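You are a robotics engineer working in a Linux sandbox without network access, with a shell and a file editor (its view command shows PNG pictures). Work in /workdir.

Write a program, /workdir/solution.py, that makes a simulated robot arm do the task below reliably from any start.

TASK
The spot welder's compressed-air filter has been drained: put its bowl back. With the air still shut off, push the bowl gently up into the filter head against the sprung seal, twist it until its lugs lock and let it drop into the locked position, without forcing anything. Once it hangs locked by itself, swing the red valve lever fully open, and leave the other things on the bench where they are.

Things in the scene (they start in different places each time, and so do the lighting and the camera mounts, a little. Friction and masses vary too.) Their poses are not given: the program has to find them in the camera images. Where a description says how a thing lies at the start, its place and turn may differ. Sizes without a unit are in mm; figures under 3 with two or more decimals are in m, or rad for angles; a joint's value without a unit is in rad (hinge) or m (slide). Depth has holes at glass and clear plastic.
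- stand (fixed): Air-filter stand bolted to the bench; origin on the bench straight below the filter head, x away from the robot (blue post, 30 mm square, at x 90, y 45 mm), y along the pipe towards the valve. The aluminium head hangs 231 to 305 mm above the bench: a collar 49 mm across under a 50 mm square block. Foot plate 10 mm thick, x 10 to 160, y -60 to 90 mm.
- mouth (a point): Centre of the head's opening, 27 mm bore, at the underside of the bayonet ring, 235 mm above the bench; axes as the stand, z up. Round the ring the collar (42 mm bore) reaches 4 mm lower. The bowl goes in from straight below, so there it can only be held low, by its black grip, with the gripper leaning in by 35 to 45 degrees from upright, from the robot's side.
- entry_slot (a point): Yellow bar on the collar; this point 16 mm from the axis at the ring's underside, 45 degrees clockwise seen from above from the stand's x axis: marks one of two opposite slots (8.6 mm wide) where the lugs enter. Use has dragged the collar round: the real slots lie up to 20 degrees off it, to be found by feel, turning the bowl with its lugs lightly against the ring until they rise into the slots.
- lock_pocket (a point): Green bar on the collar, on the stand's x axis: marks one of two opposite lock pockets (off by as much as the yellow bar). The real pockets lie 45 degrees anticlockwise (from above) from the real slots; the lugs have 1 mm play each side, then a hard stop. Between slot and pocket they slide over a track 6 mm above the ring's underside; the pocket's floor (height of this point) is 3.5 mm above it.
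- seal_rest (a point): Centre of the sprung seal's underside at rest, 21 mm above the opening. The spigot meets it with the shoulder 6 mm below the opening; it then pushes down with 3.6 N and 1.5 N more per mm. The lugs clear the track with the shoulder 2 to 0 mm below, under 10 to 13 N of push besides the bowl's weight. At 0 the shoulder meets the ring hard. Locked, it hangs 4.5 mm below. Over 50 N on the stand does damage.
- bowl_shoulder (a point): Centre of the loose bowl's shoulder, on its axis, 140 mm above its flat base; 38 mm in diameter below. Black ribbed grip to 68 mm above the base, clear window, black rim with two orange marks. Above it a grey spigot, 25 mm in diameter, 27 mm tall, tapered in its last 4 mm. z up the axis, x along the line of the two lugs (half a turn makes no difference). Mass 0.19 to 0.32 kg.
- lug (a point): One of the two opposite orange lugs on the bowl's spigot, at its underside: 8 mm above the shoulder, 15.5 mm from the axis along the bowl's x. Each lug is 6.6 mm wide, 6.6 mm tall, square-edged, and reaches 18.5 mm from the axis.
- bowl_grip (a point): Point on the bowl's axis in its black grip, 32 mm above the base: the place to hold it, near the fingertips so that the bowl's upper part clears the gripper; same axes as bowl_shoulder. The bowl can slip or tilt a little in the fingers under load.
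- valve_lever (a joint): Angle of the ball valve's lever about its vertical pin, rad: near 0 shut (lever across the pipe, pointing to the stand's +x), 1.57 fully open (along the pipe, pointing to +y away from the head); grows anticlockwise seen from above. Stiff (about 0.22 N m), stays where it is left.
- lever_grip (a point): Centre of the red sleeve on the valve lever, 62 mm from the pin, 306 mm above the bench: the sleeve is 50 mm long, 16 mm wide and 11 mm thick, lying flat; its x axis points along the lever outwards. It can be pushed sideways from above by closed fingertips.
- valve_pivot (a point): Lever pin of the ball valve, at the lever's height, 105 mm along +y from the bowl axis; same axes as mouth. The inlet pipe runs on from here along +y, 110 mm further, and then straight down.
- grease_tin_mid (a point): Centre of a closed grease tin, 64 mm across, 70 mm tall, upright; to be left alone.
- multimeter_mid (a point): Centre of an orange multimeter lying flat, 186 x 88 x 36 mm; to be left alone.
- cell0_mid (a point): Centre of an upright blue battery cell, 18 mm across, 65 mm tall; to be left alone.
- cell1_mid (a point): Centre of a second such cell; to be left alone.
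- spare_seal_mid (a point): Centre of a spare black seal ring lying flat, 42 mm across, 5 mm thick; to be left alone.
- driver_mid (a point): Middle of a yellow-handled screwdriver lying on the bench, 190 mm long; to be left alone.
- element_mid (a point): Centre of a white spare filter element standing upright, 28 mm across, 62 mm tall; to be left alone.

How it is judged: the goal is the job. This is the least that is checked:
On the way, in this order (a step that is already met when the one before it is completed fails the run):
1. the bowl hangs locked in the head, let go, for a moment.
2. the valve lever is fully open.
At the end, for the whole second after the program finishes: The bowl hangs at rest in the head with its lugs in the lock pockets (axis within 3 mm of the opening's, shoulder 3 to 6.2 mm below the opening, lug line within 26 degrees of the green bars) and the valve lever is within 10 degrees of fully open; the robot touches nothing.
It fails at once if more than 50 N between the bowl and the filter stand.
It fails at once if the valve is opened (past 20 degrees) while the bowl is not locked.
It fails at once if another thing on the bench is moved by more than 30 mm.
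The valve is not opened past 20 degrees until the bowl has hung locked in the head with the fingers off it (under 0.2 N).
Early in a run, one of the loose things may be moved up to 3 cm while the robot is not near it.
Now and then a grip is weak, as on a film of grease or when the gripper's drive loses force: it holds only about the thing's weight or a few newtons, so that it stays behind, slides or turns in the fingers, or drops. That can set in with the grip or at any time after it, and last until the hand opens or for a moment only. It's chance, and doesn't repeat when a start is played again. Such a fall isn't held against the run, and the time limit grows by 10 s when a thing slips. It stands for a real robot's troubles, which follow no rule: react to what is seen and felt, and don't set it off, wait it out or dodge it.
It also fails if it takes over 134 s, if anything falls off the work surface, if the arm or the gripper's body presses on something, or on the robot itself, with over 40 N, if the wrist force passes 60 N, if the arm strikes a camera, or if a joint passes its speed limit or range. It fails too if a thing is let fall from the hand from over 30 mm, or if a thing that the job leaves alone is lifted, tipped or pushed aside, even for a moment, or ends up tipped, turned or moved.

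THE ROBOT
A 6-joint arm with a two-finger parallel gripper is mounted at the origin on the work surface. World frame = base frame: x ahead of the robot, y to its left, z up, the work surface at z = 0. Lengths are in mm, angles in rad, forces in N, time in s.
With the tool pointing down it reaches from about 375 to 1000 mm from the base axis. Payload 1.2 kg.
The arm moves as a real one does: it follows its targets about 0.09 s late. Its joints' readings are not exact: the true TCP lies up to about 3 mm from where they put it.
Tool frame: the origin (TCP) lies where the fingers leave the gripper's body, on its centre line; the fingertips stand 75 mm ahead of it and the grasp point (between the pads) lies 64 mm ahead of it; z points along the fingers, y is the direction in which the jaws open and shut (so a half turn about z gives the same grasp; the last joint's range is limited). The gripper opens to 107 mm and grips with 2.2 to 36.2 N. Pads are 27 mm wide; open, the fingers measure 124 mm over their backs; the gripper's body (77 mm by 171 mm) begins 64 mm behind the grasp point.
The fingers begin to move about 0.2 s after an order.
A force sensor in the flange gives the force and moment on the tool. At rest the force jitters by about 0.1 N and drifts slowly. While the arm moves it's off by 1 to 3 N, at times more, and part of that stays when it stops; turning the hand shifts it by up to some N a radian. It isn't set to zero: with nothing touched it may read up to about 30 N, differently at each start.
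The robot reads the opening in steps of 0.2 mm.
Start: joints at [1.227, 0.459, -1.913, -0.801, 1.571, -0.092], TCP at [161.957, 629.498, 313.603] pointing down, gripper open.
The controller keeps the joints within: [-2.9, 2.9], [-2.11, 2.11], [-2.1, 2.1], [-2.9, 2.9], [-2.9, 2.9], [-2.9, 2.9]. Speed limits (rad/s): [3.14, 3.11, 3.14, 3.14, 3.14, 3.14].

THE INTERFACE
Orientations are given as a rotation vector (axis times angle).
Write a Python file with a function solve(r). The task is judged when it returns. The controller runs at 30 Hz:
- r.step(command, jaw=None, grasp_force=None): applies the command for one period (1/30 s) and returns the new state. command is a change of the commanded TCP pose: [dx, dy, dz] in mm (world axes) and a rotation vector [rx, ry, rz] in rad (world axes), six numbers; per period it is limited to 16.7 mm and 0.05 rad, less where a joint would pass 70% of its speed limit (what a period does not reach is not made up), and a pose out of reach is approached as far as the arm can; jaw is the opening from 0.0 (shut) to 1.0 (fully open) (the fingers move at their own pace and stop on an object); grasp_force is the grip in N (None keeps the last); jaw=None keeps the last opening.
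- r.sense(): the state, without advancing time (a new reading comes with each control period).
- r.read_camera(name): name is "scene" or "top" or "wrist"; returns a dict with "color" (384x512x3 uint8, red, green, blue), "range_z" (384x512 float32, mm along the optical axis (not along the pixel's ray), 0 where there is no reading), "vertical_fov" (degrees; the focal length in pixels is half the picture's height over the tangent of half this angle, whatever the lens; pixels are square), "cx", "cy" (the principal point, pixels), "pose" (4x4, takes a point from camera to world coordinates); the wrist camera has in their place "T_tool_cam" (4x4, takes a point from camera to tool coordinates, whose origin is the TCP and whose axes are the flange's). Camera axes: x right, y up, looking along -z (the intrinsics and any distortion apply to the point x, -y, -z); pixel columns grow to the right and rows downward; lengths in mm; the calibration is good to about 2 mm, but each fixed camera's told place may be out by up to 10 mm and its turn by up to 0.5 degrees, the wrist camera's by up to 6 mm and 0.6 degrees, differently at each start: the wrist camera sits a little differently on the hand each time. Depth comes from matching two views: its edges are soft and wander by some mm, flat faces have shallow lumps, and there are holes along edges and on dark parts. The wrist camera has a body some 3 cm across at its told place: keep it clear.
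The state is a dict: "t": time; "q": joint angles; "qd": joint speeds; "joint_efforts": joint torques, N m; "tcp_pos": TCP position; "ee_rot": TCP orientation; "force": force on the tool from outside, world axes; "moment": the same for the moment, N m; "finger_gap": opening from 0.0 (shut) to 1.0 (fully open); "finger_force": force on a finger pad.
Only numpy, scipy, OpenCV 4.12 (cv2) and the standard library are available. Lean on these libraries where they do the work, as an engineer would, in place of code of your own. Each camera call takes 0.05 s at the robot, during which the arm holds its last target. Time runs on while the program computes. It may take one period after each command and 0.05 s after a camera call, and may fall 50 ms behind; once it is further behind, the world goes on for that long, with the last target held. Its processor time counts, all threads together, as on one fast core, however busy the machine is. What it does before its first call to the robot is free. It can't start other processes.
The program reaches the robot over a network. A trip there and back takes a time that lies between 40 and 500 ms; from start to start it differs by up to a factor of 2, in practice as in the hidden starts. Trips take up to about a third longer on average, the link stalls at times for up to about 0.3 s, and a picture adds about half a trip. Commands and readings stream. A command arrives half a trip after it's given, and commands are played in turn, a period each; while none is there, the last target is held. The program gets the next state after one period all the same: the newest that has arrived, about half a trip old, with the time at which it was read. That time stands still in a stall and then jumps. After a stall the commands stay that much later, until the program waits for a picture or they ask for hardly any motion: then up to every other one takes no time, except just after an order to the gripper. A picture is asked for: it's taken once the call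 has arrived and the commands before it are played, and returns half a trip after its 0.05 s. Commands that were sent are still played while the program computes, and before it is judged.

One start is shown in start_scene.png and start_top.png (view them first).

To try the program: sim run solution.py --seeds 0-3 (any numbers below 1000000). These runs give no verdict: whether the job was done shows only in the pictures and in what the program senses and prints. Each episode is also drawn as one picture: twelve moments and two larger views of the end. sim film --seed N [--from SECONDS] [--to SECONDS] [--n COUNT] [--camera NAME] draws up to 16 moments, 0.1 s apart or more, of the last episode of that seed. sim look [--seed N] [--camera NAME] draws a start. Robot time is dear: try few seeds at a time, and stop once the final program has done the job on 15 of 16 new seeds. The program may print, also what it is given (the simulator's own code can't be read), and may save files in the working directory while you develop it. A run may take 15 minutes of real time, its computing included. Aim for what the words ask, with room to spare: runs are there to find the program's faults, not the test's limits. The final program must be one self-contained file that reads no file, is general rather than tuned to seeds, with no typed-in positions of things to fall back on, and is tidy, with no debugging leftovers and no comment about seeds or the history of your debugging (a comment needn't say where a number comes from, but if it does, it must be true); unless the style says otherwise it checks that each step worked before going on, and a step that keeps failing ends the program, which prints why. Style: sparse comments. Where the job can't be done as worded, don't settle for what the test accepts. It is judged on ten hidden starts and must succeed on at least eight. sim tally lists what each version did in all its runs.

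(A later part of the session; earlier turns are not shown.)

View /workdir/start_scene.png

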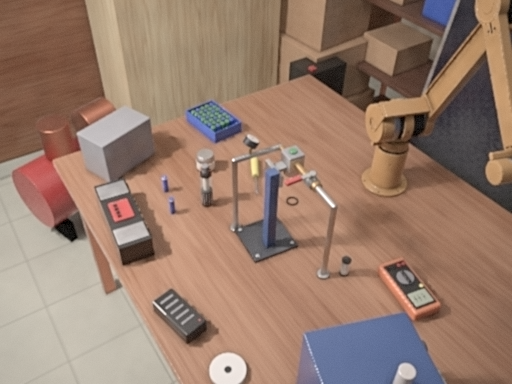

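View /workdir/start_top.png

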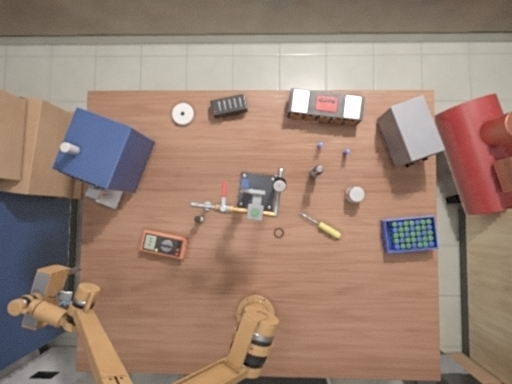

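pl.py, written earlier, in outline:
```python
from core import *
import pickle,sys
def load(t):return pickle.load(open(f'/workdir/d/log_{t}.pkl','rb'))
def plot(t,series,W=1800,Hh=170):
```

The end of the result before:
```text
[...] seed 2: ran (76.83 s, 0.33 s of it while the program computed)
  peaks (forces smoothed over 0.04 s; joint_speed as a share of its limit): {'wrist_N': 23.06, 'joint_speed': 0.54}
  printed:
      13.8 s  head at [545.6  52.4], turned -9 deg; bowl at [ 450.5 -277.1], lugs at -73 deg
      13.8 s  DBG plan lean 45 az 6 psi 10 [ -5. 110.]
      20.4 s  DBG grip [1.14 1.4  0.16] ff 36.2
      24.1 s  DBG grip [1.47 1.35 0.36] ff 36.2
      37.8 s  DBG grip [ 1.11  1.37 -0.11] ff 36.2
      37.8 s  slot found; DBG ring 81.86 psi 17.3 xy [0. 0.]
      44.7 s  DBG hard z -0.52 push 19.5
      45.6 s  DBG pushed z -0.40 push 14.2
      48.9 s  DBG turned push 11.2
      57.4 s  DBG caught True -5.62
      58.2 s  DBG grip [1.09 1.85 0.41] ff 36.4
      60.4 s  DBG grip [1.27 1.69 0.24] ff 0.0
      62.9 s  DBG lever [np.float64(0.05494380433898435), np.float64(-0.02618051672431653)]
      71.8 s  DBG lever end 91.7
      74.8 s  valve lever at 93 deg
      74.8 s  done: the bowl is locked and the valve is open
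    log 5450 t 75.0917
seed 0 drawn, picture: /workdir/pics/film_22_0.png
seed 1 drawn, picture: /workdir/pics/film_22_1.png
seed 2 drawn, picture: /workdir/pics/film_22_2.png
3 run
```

```bash
cd /workdir; python3 pl.py 12968 31 60 90514 35 63.2; cp m.png m2.png;  python3 pl.py 5450 31 60 5450 66 73
```

View /workdir/m2.png

View /workdir/m.png

View /workdir/pics/film_22_0.png

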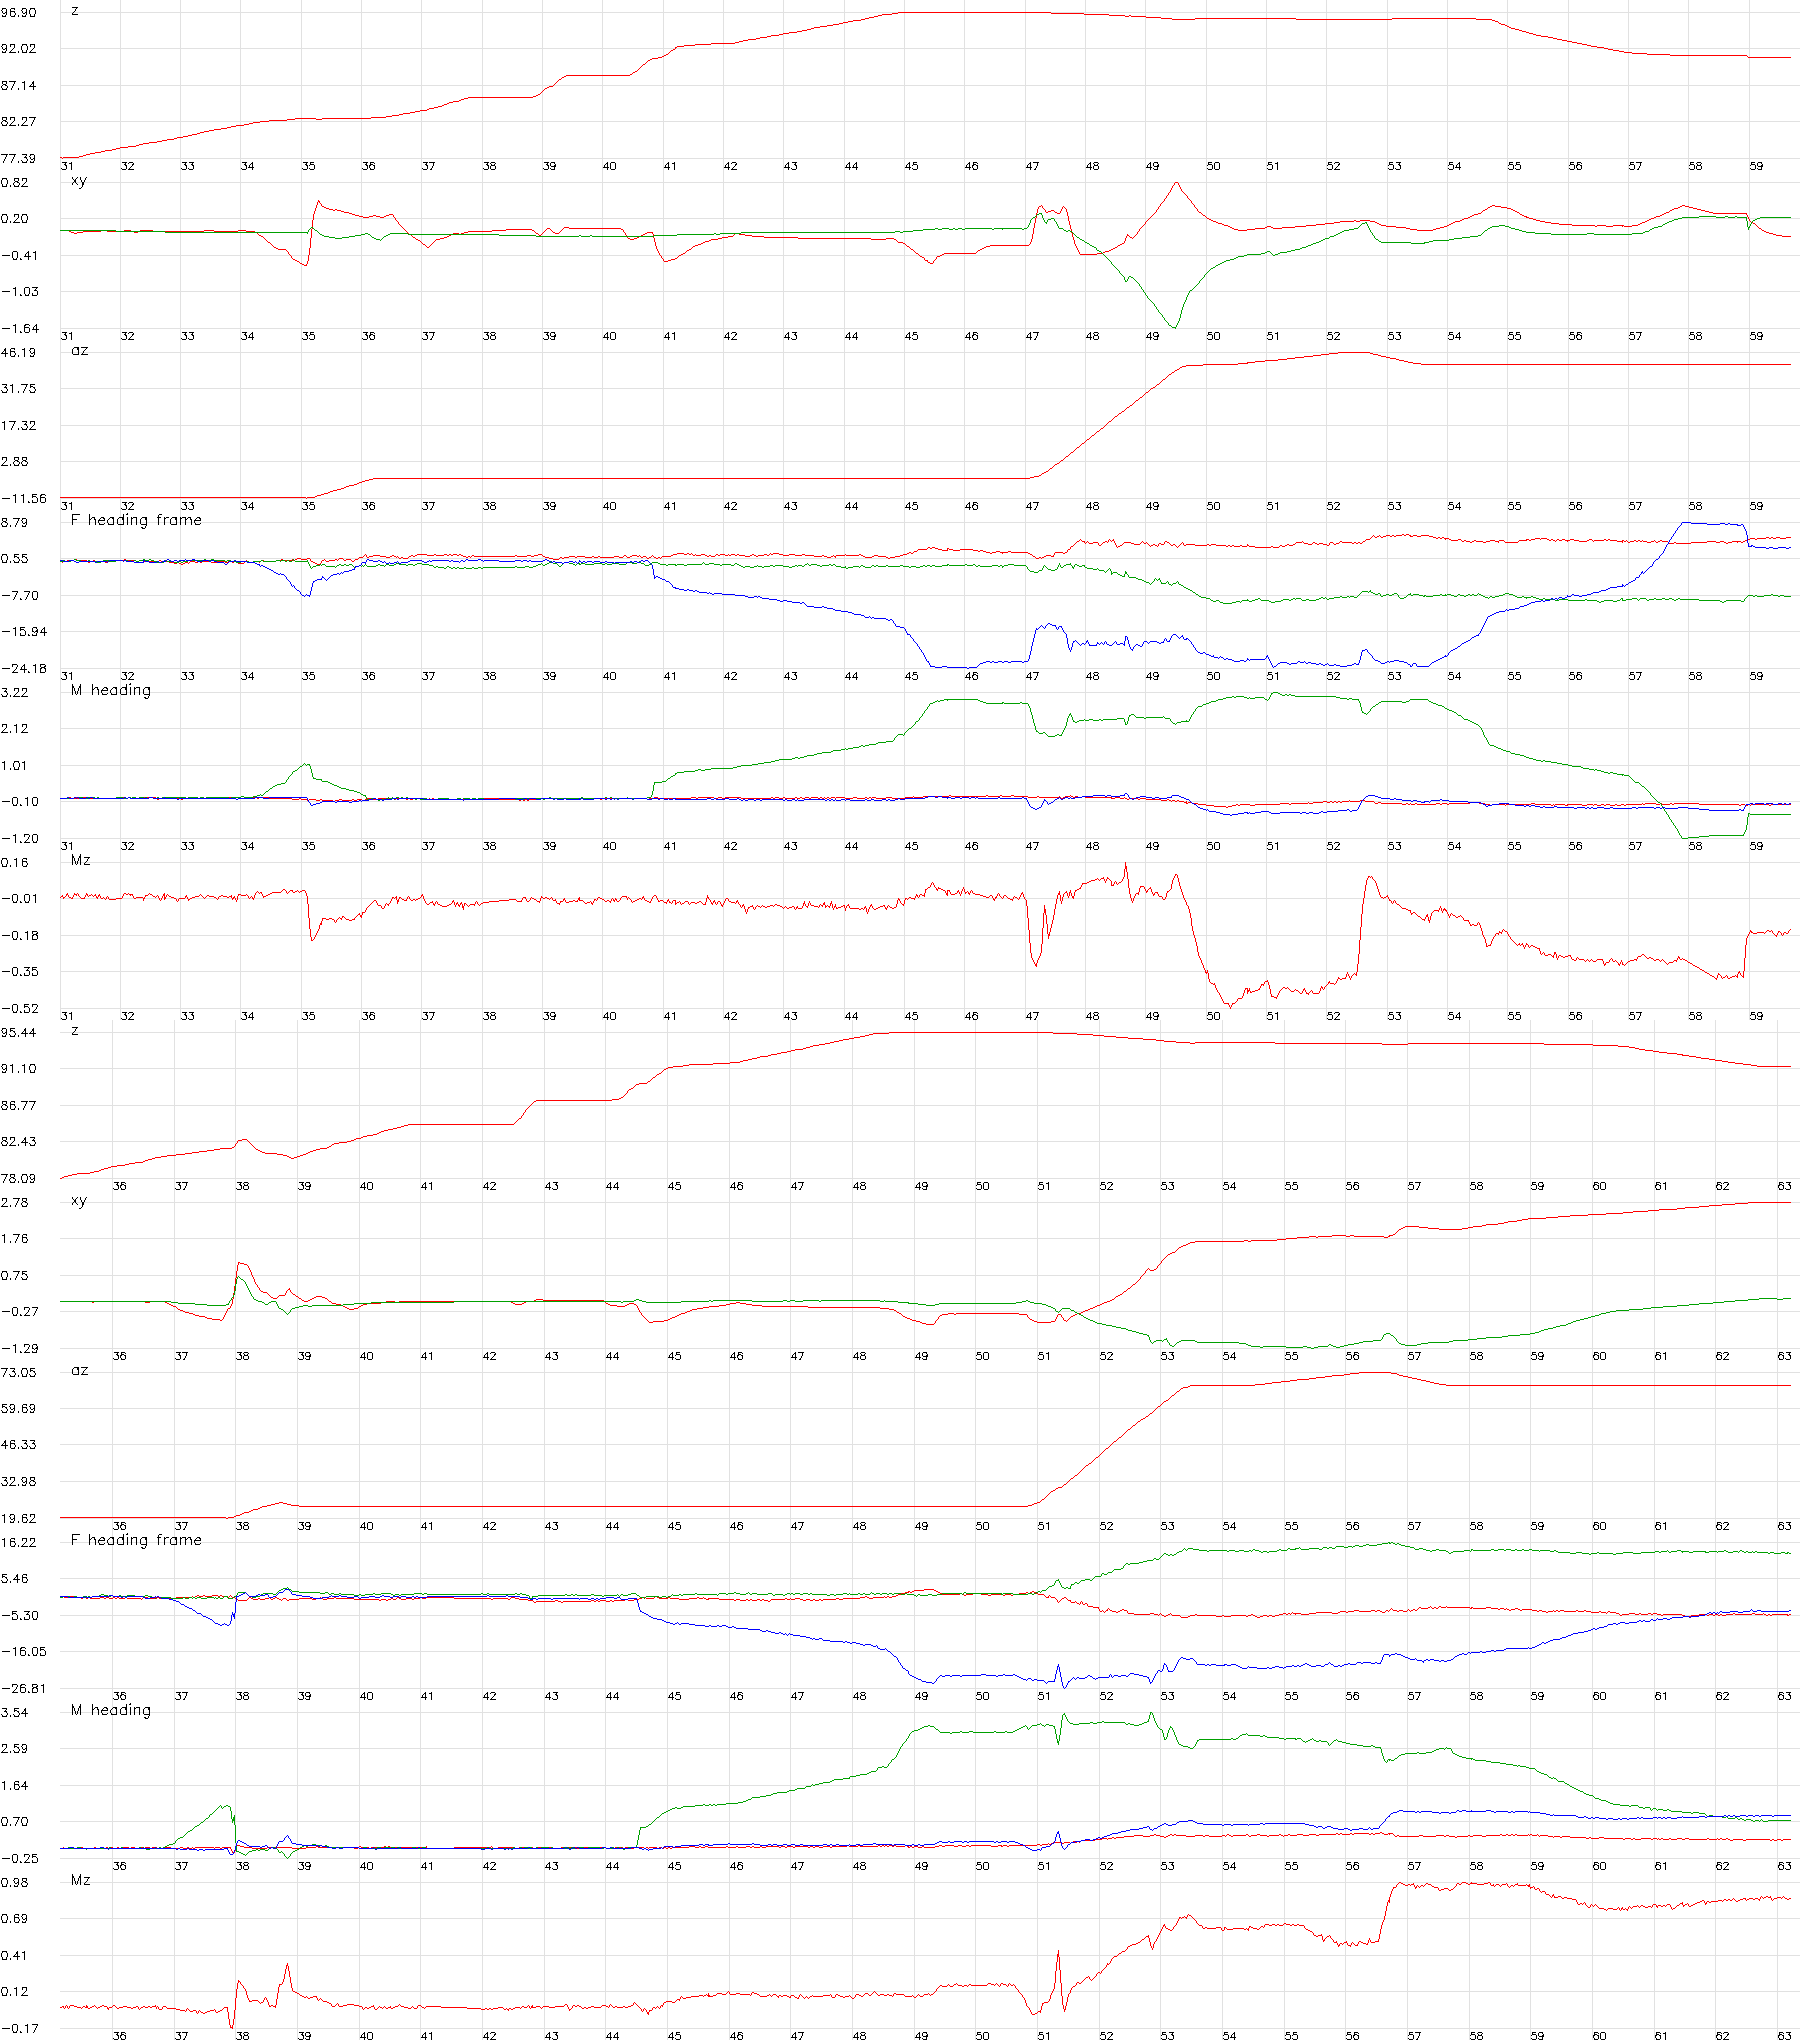

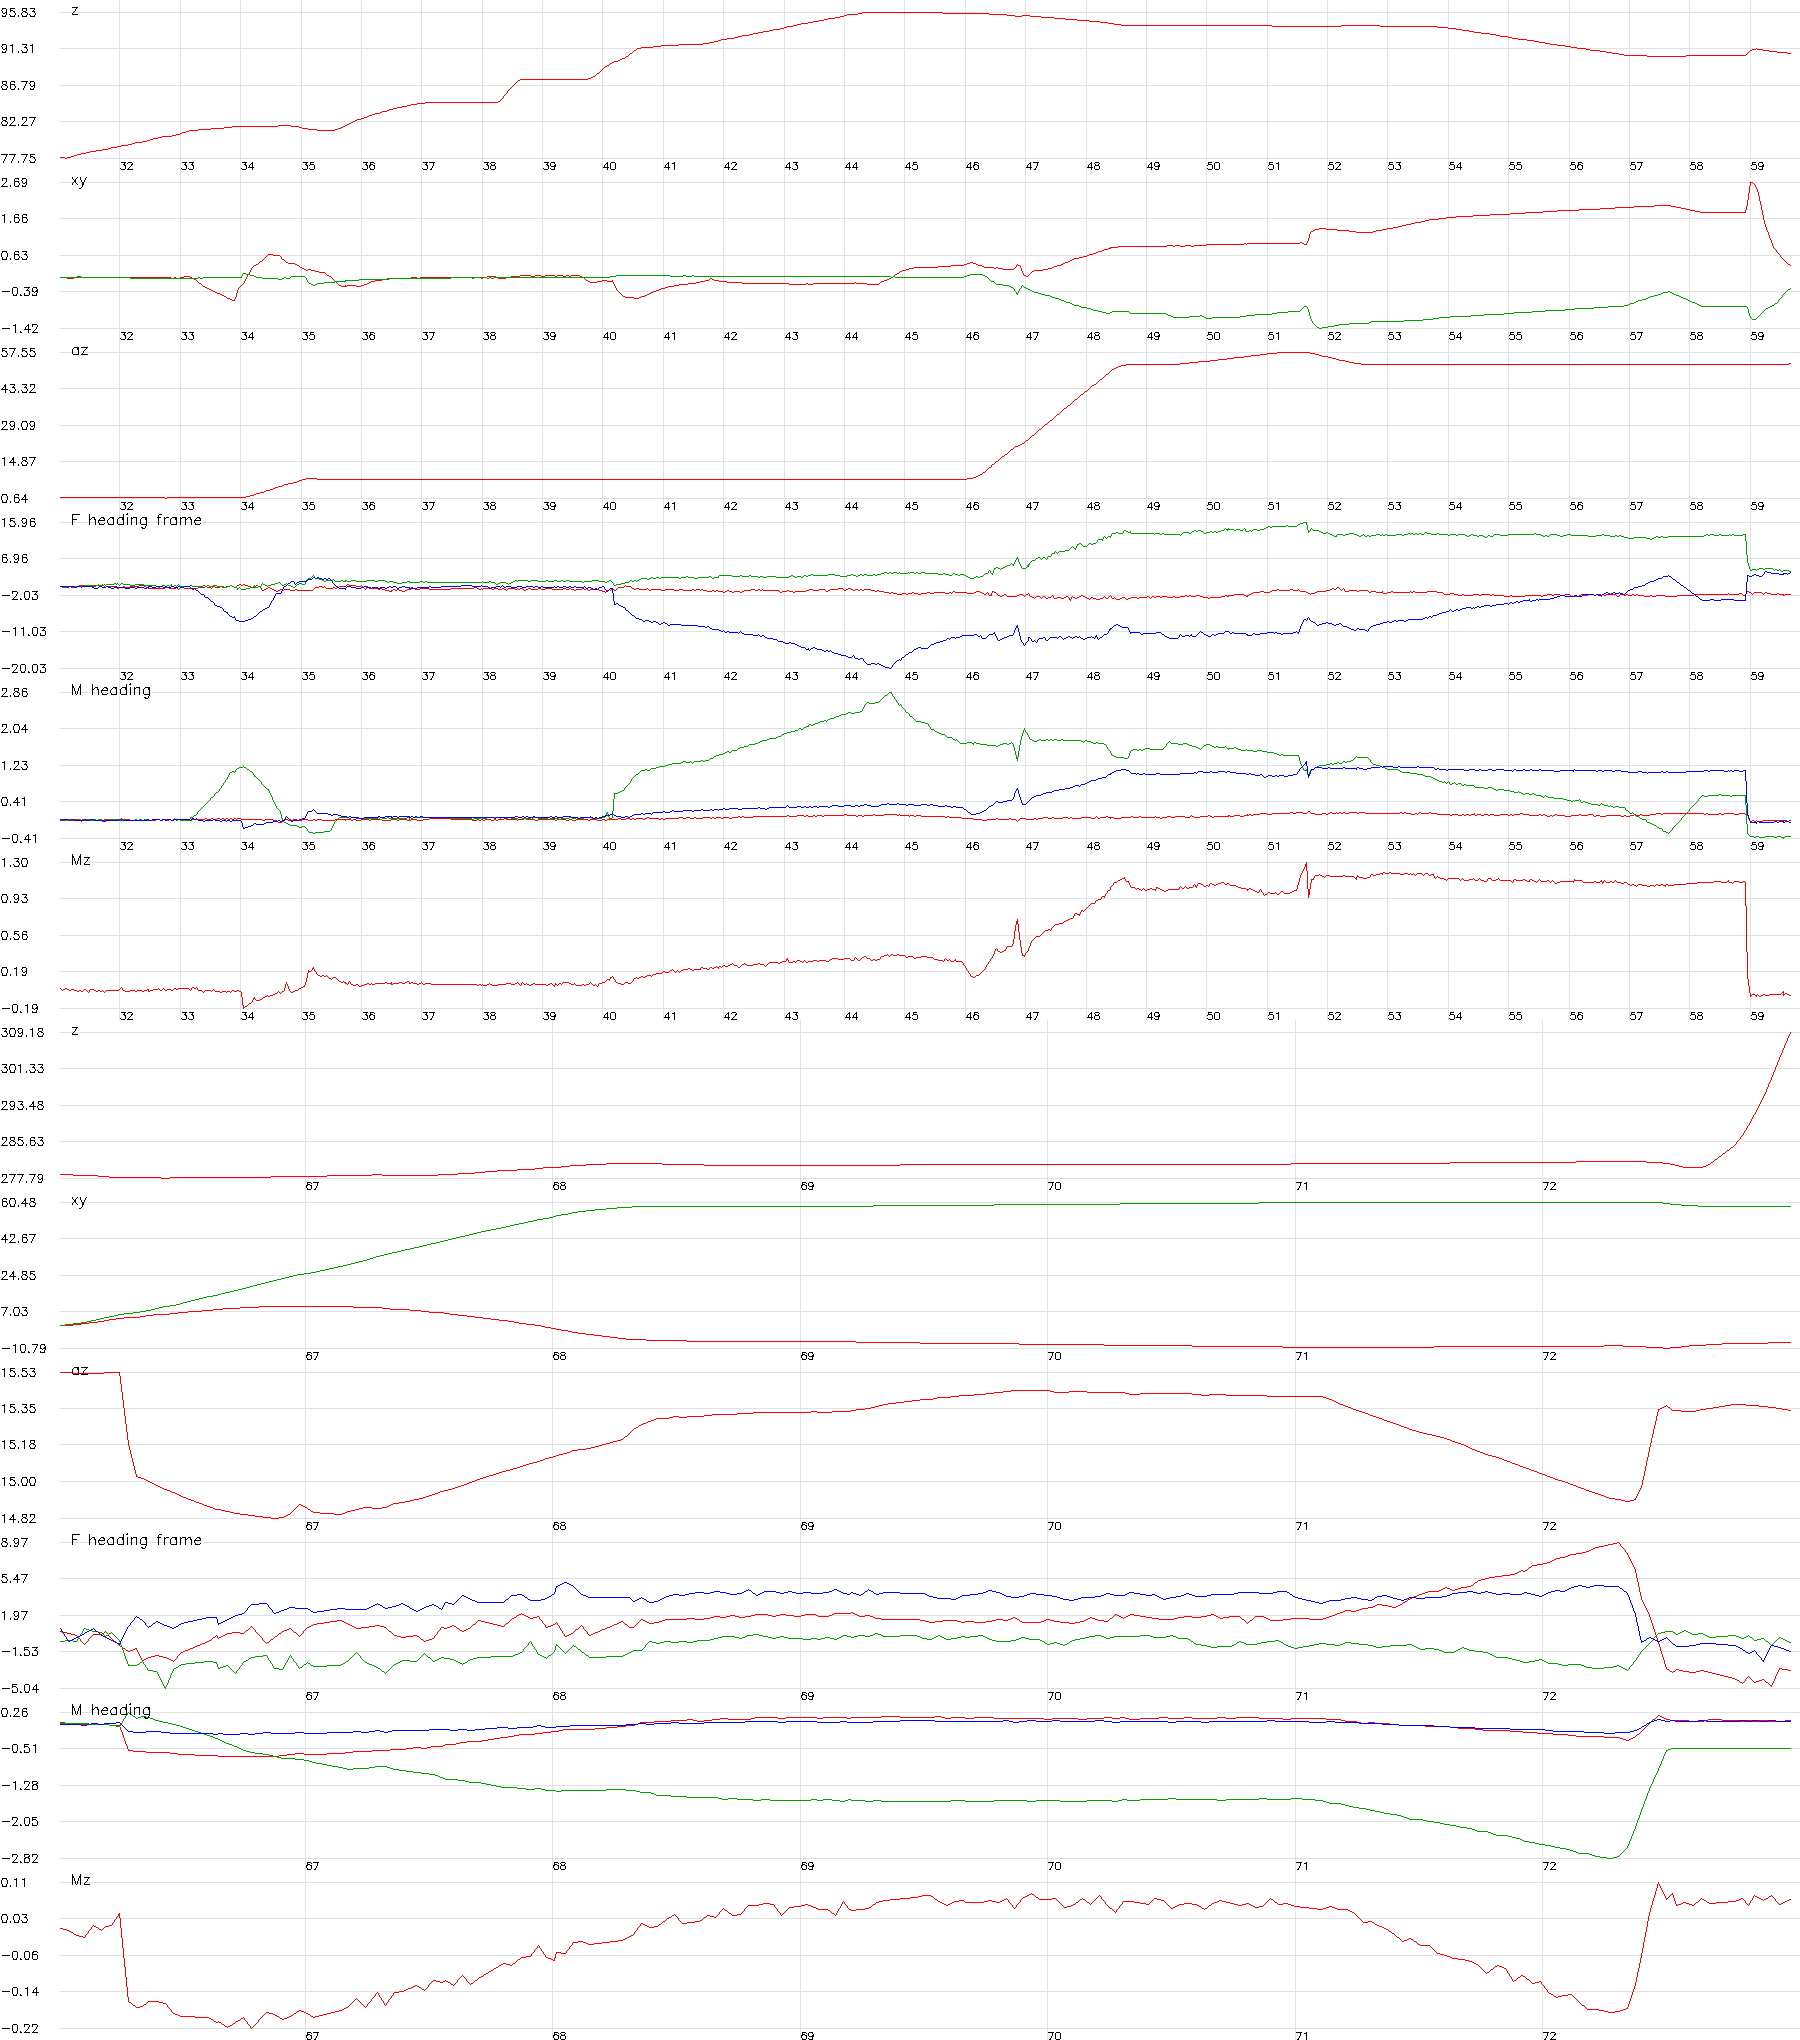

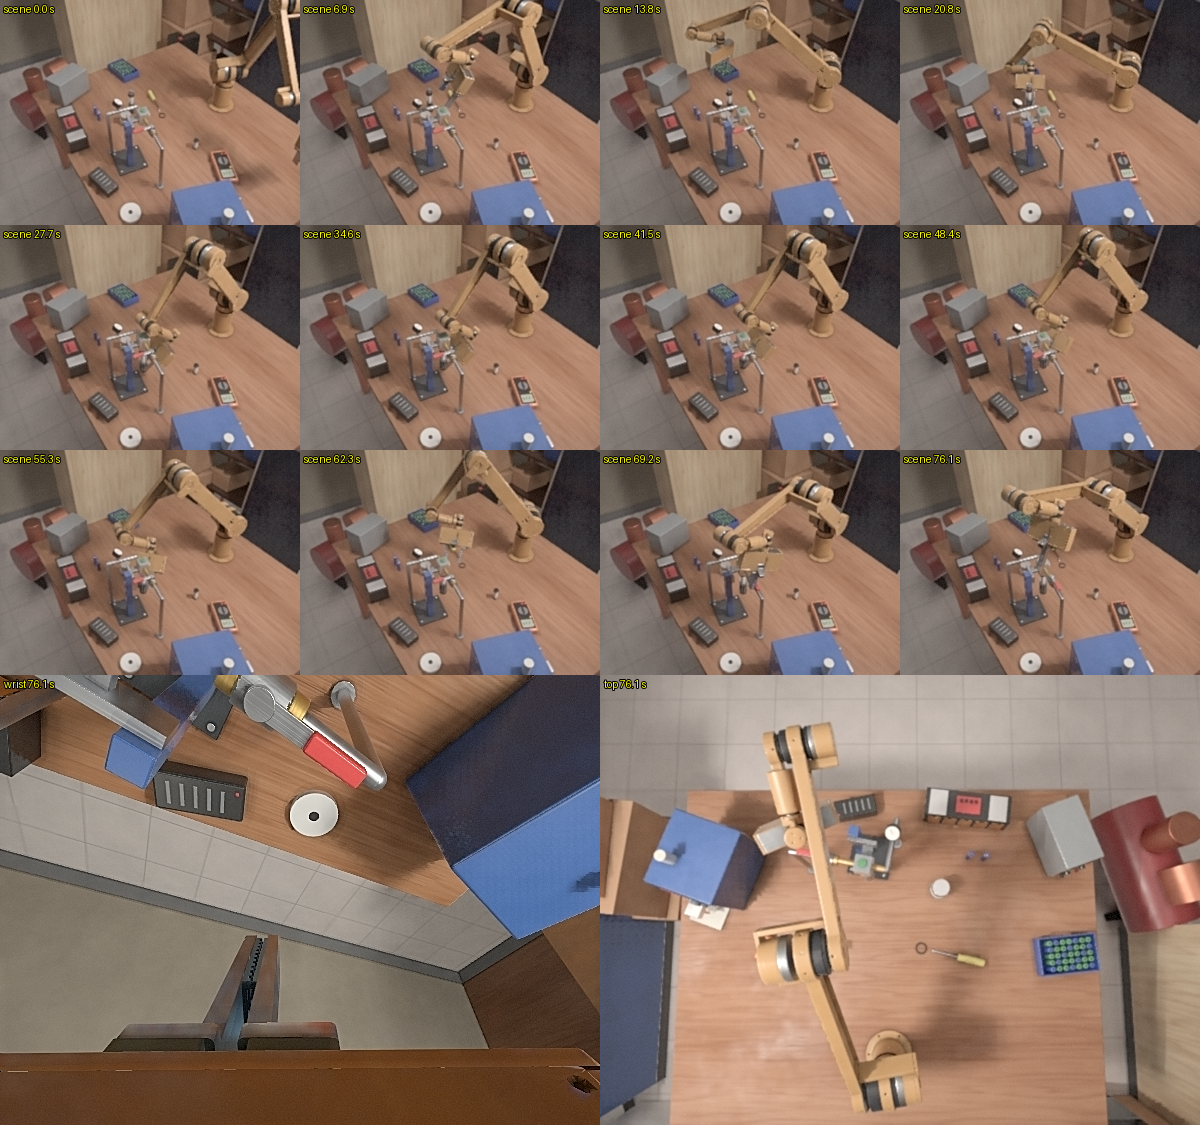

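```bash
cd /workdir; cat > pj.py <<'E'
from pl import *
def jg(tag,t0,t1):
    S,C,P=load(tag);p=S[0]['tcp_pos'].copy();R=rotmat(S[0]['ee_rot']);Q=[];cp=[]
    # integrate commands backwards from a quiet reference
    k0=[q[1] for q in P if q[0]=='wrist'][3]+1;p=S[k0]['tcp_pos'].copy();R=rotmat(S[k0]['ee_rot'])
    for c,_ in C[k0+1:]:p=p+c[:3];R=rotmat(c[3:])@R;Q.append(inverse(p,R))
    S=S[k0+1:];t=np.array([s['t'] for s in S]);m=(t>t0)&(t<t1);Q=np.array(Q);Q=np.roll(Q,14,0);q=np.array([s['q'] for s in S]);e=np.array([s['joint_efforts'] for s in S]);E=((q-Q)/DEG).clip(-2,2)[m];e=e[m]
    return plot(t[m],[('err123',E[:,:3]),('err456',E[:,3:]),('eff123',e[:,:3]-e[0,:3]),('eff456',e[:,3:]),('F',np.array([s['force'] for s in S])[m]-S[np.argmax(m)]['force'])])
a=sys.argv[1:];cv2.imwrite('m.png',np.vstack([jg(a[i],float(a[i+1]),float(a[i+2])) for i in range(0,len(a),3)]))
E
python3 pj.py 90514 42 63.3 5450 38 60.4
```

View /workdir/m.png

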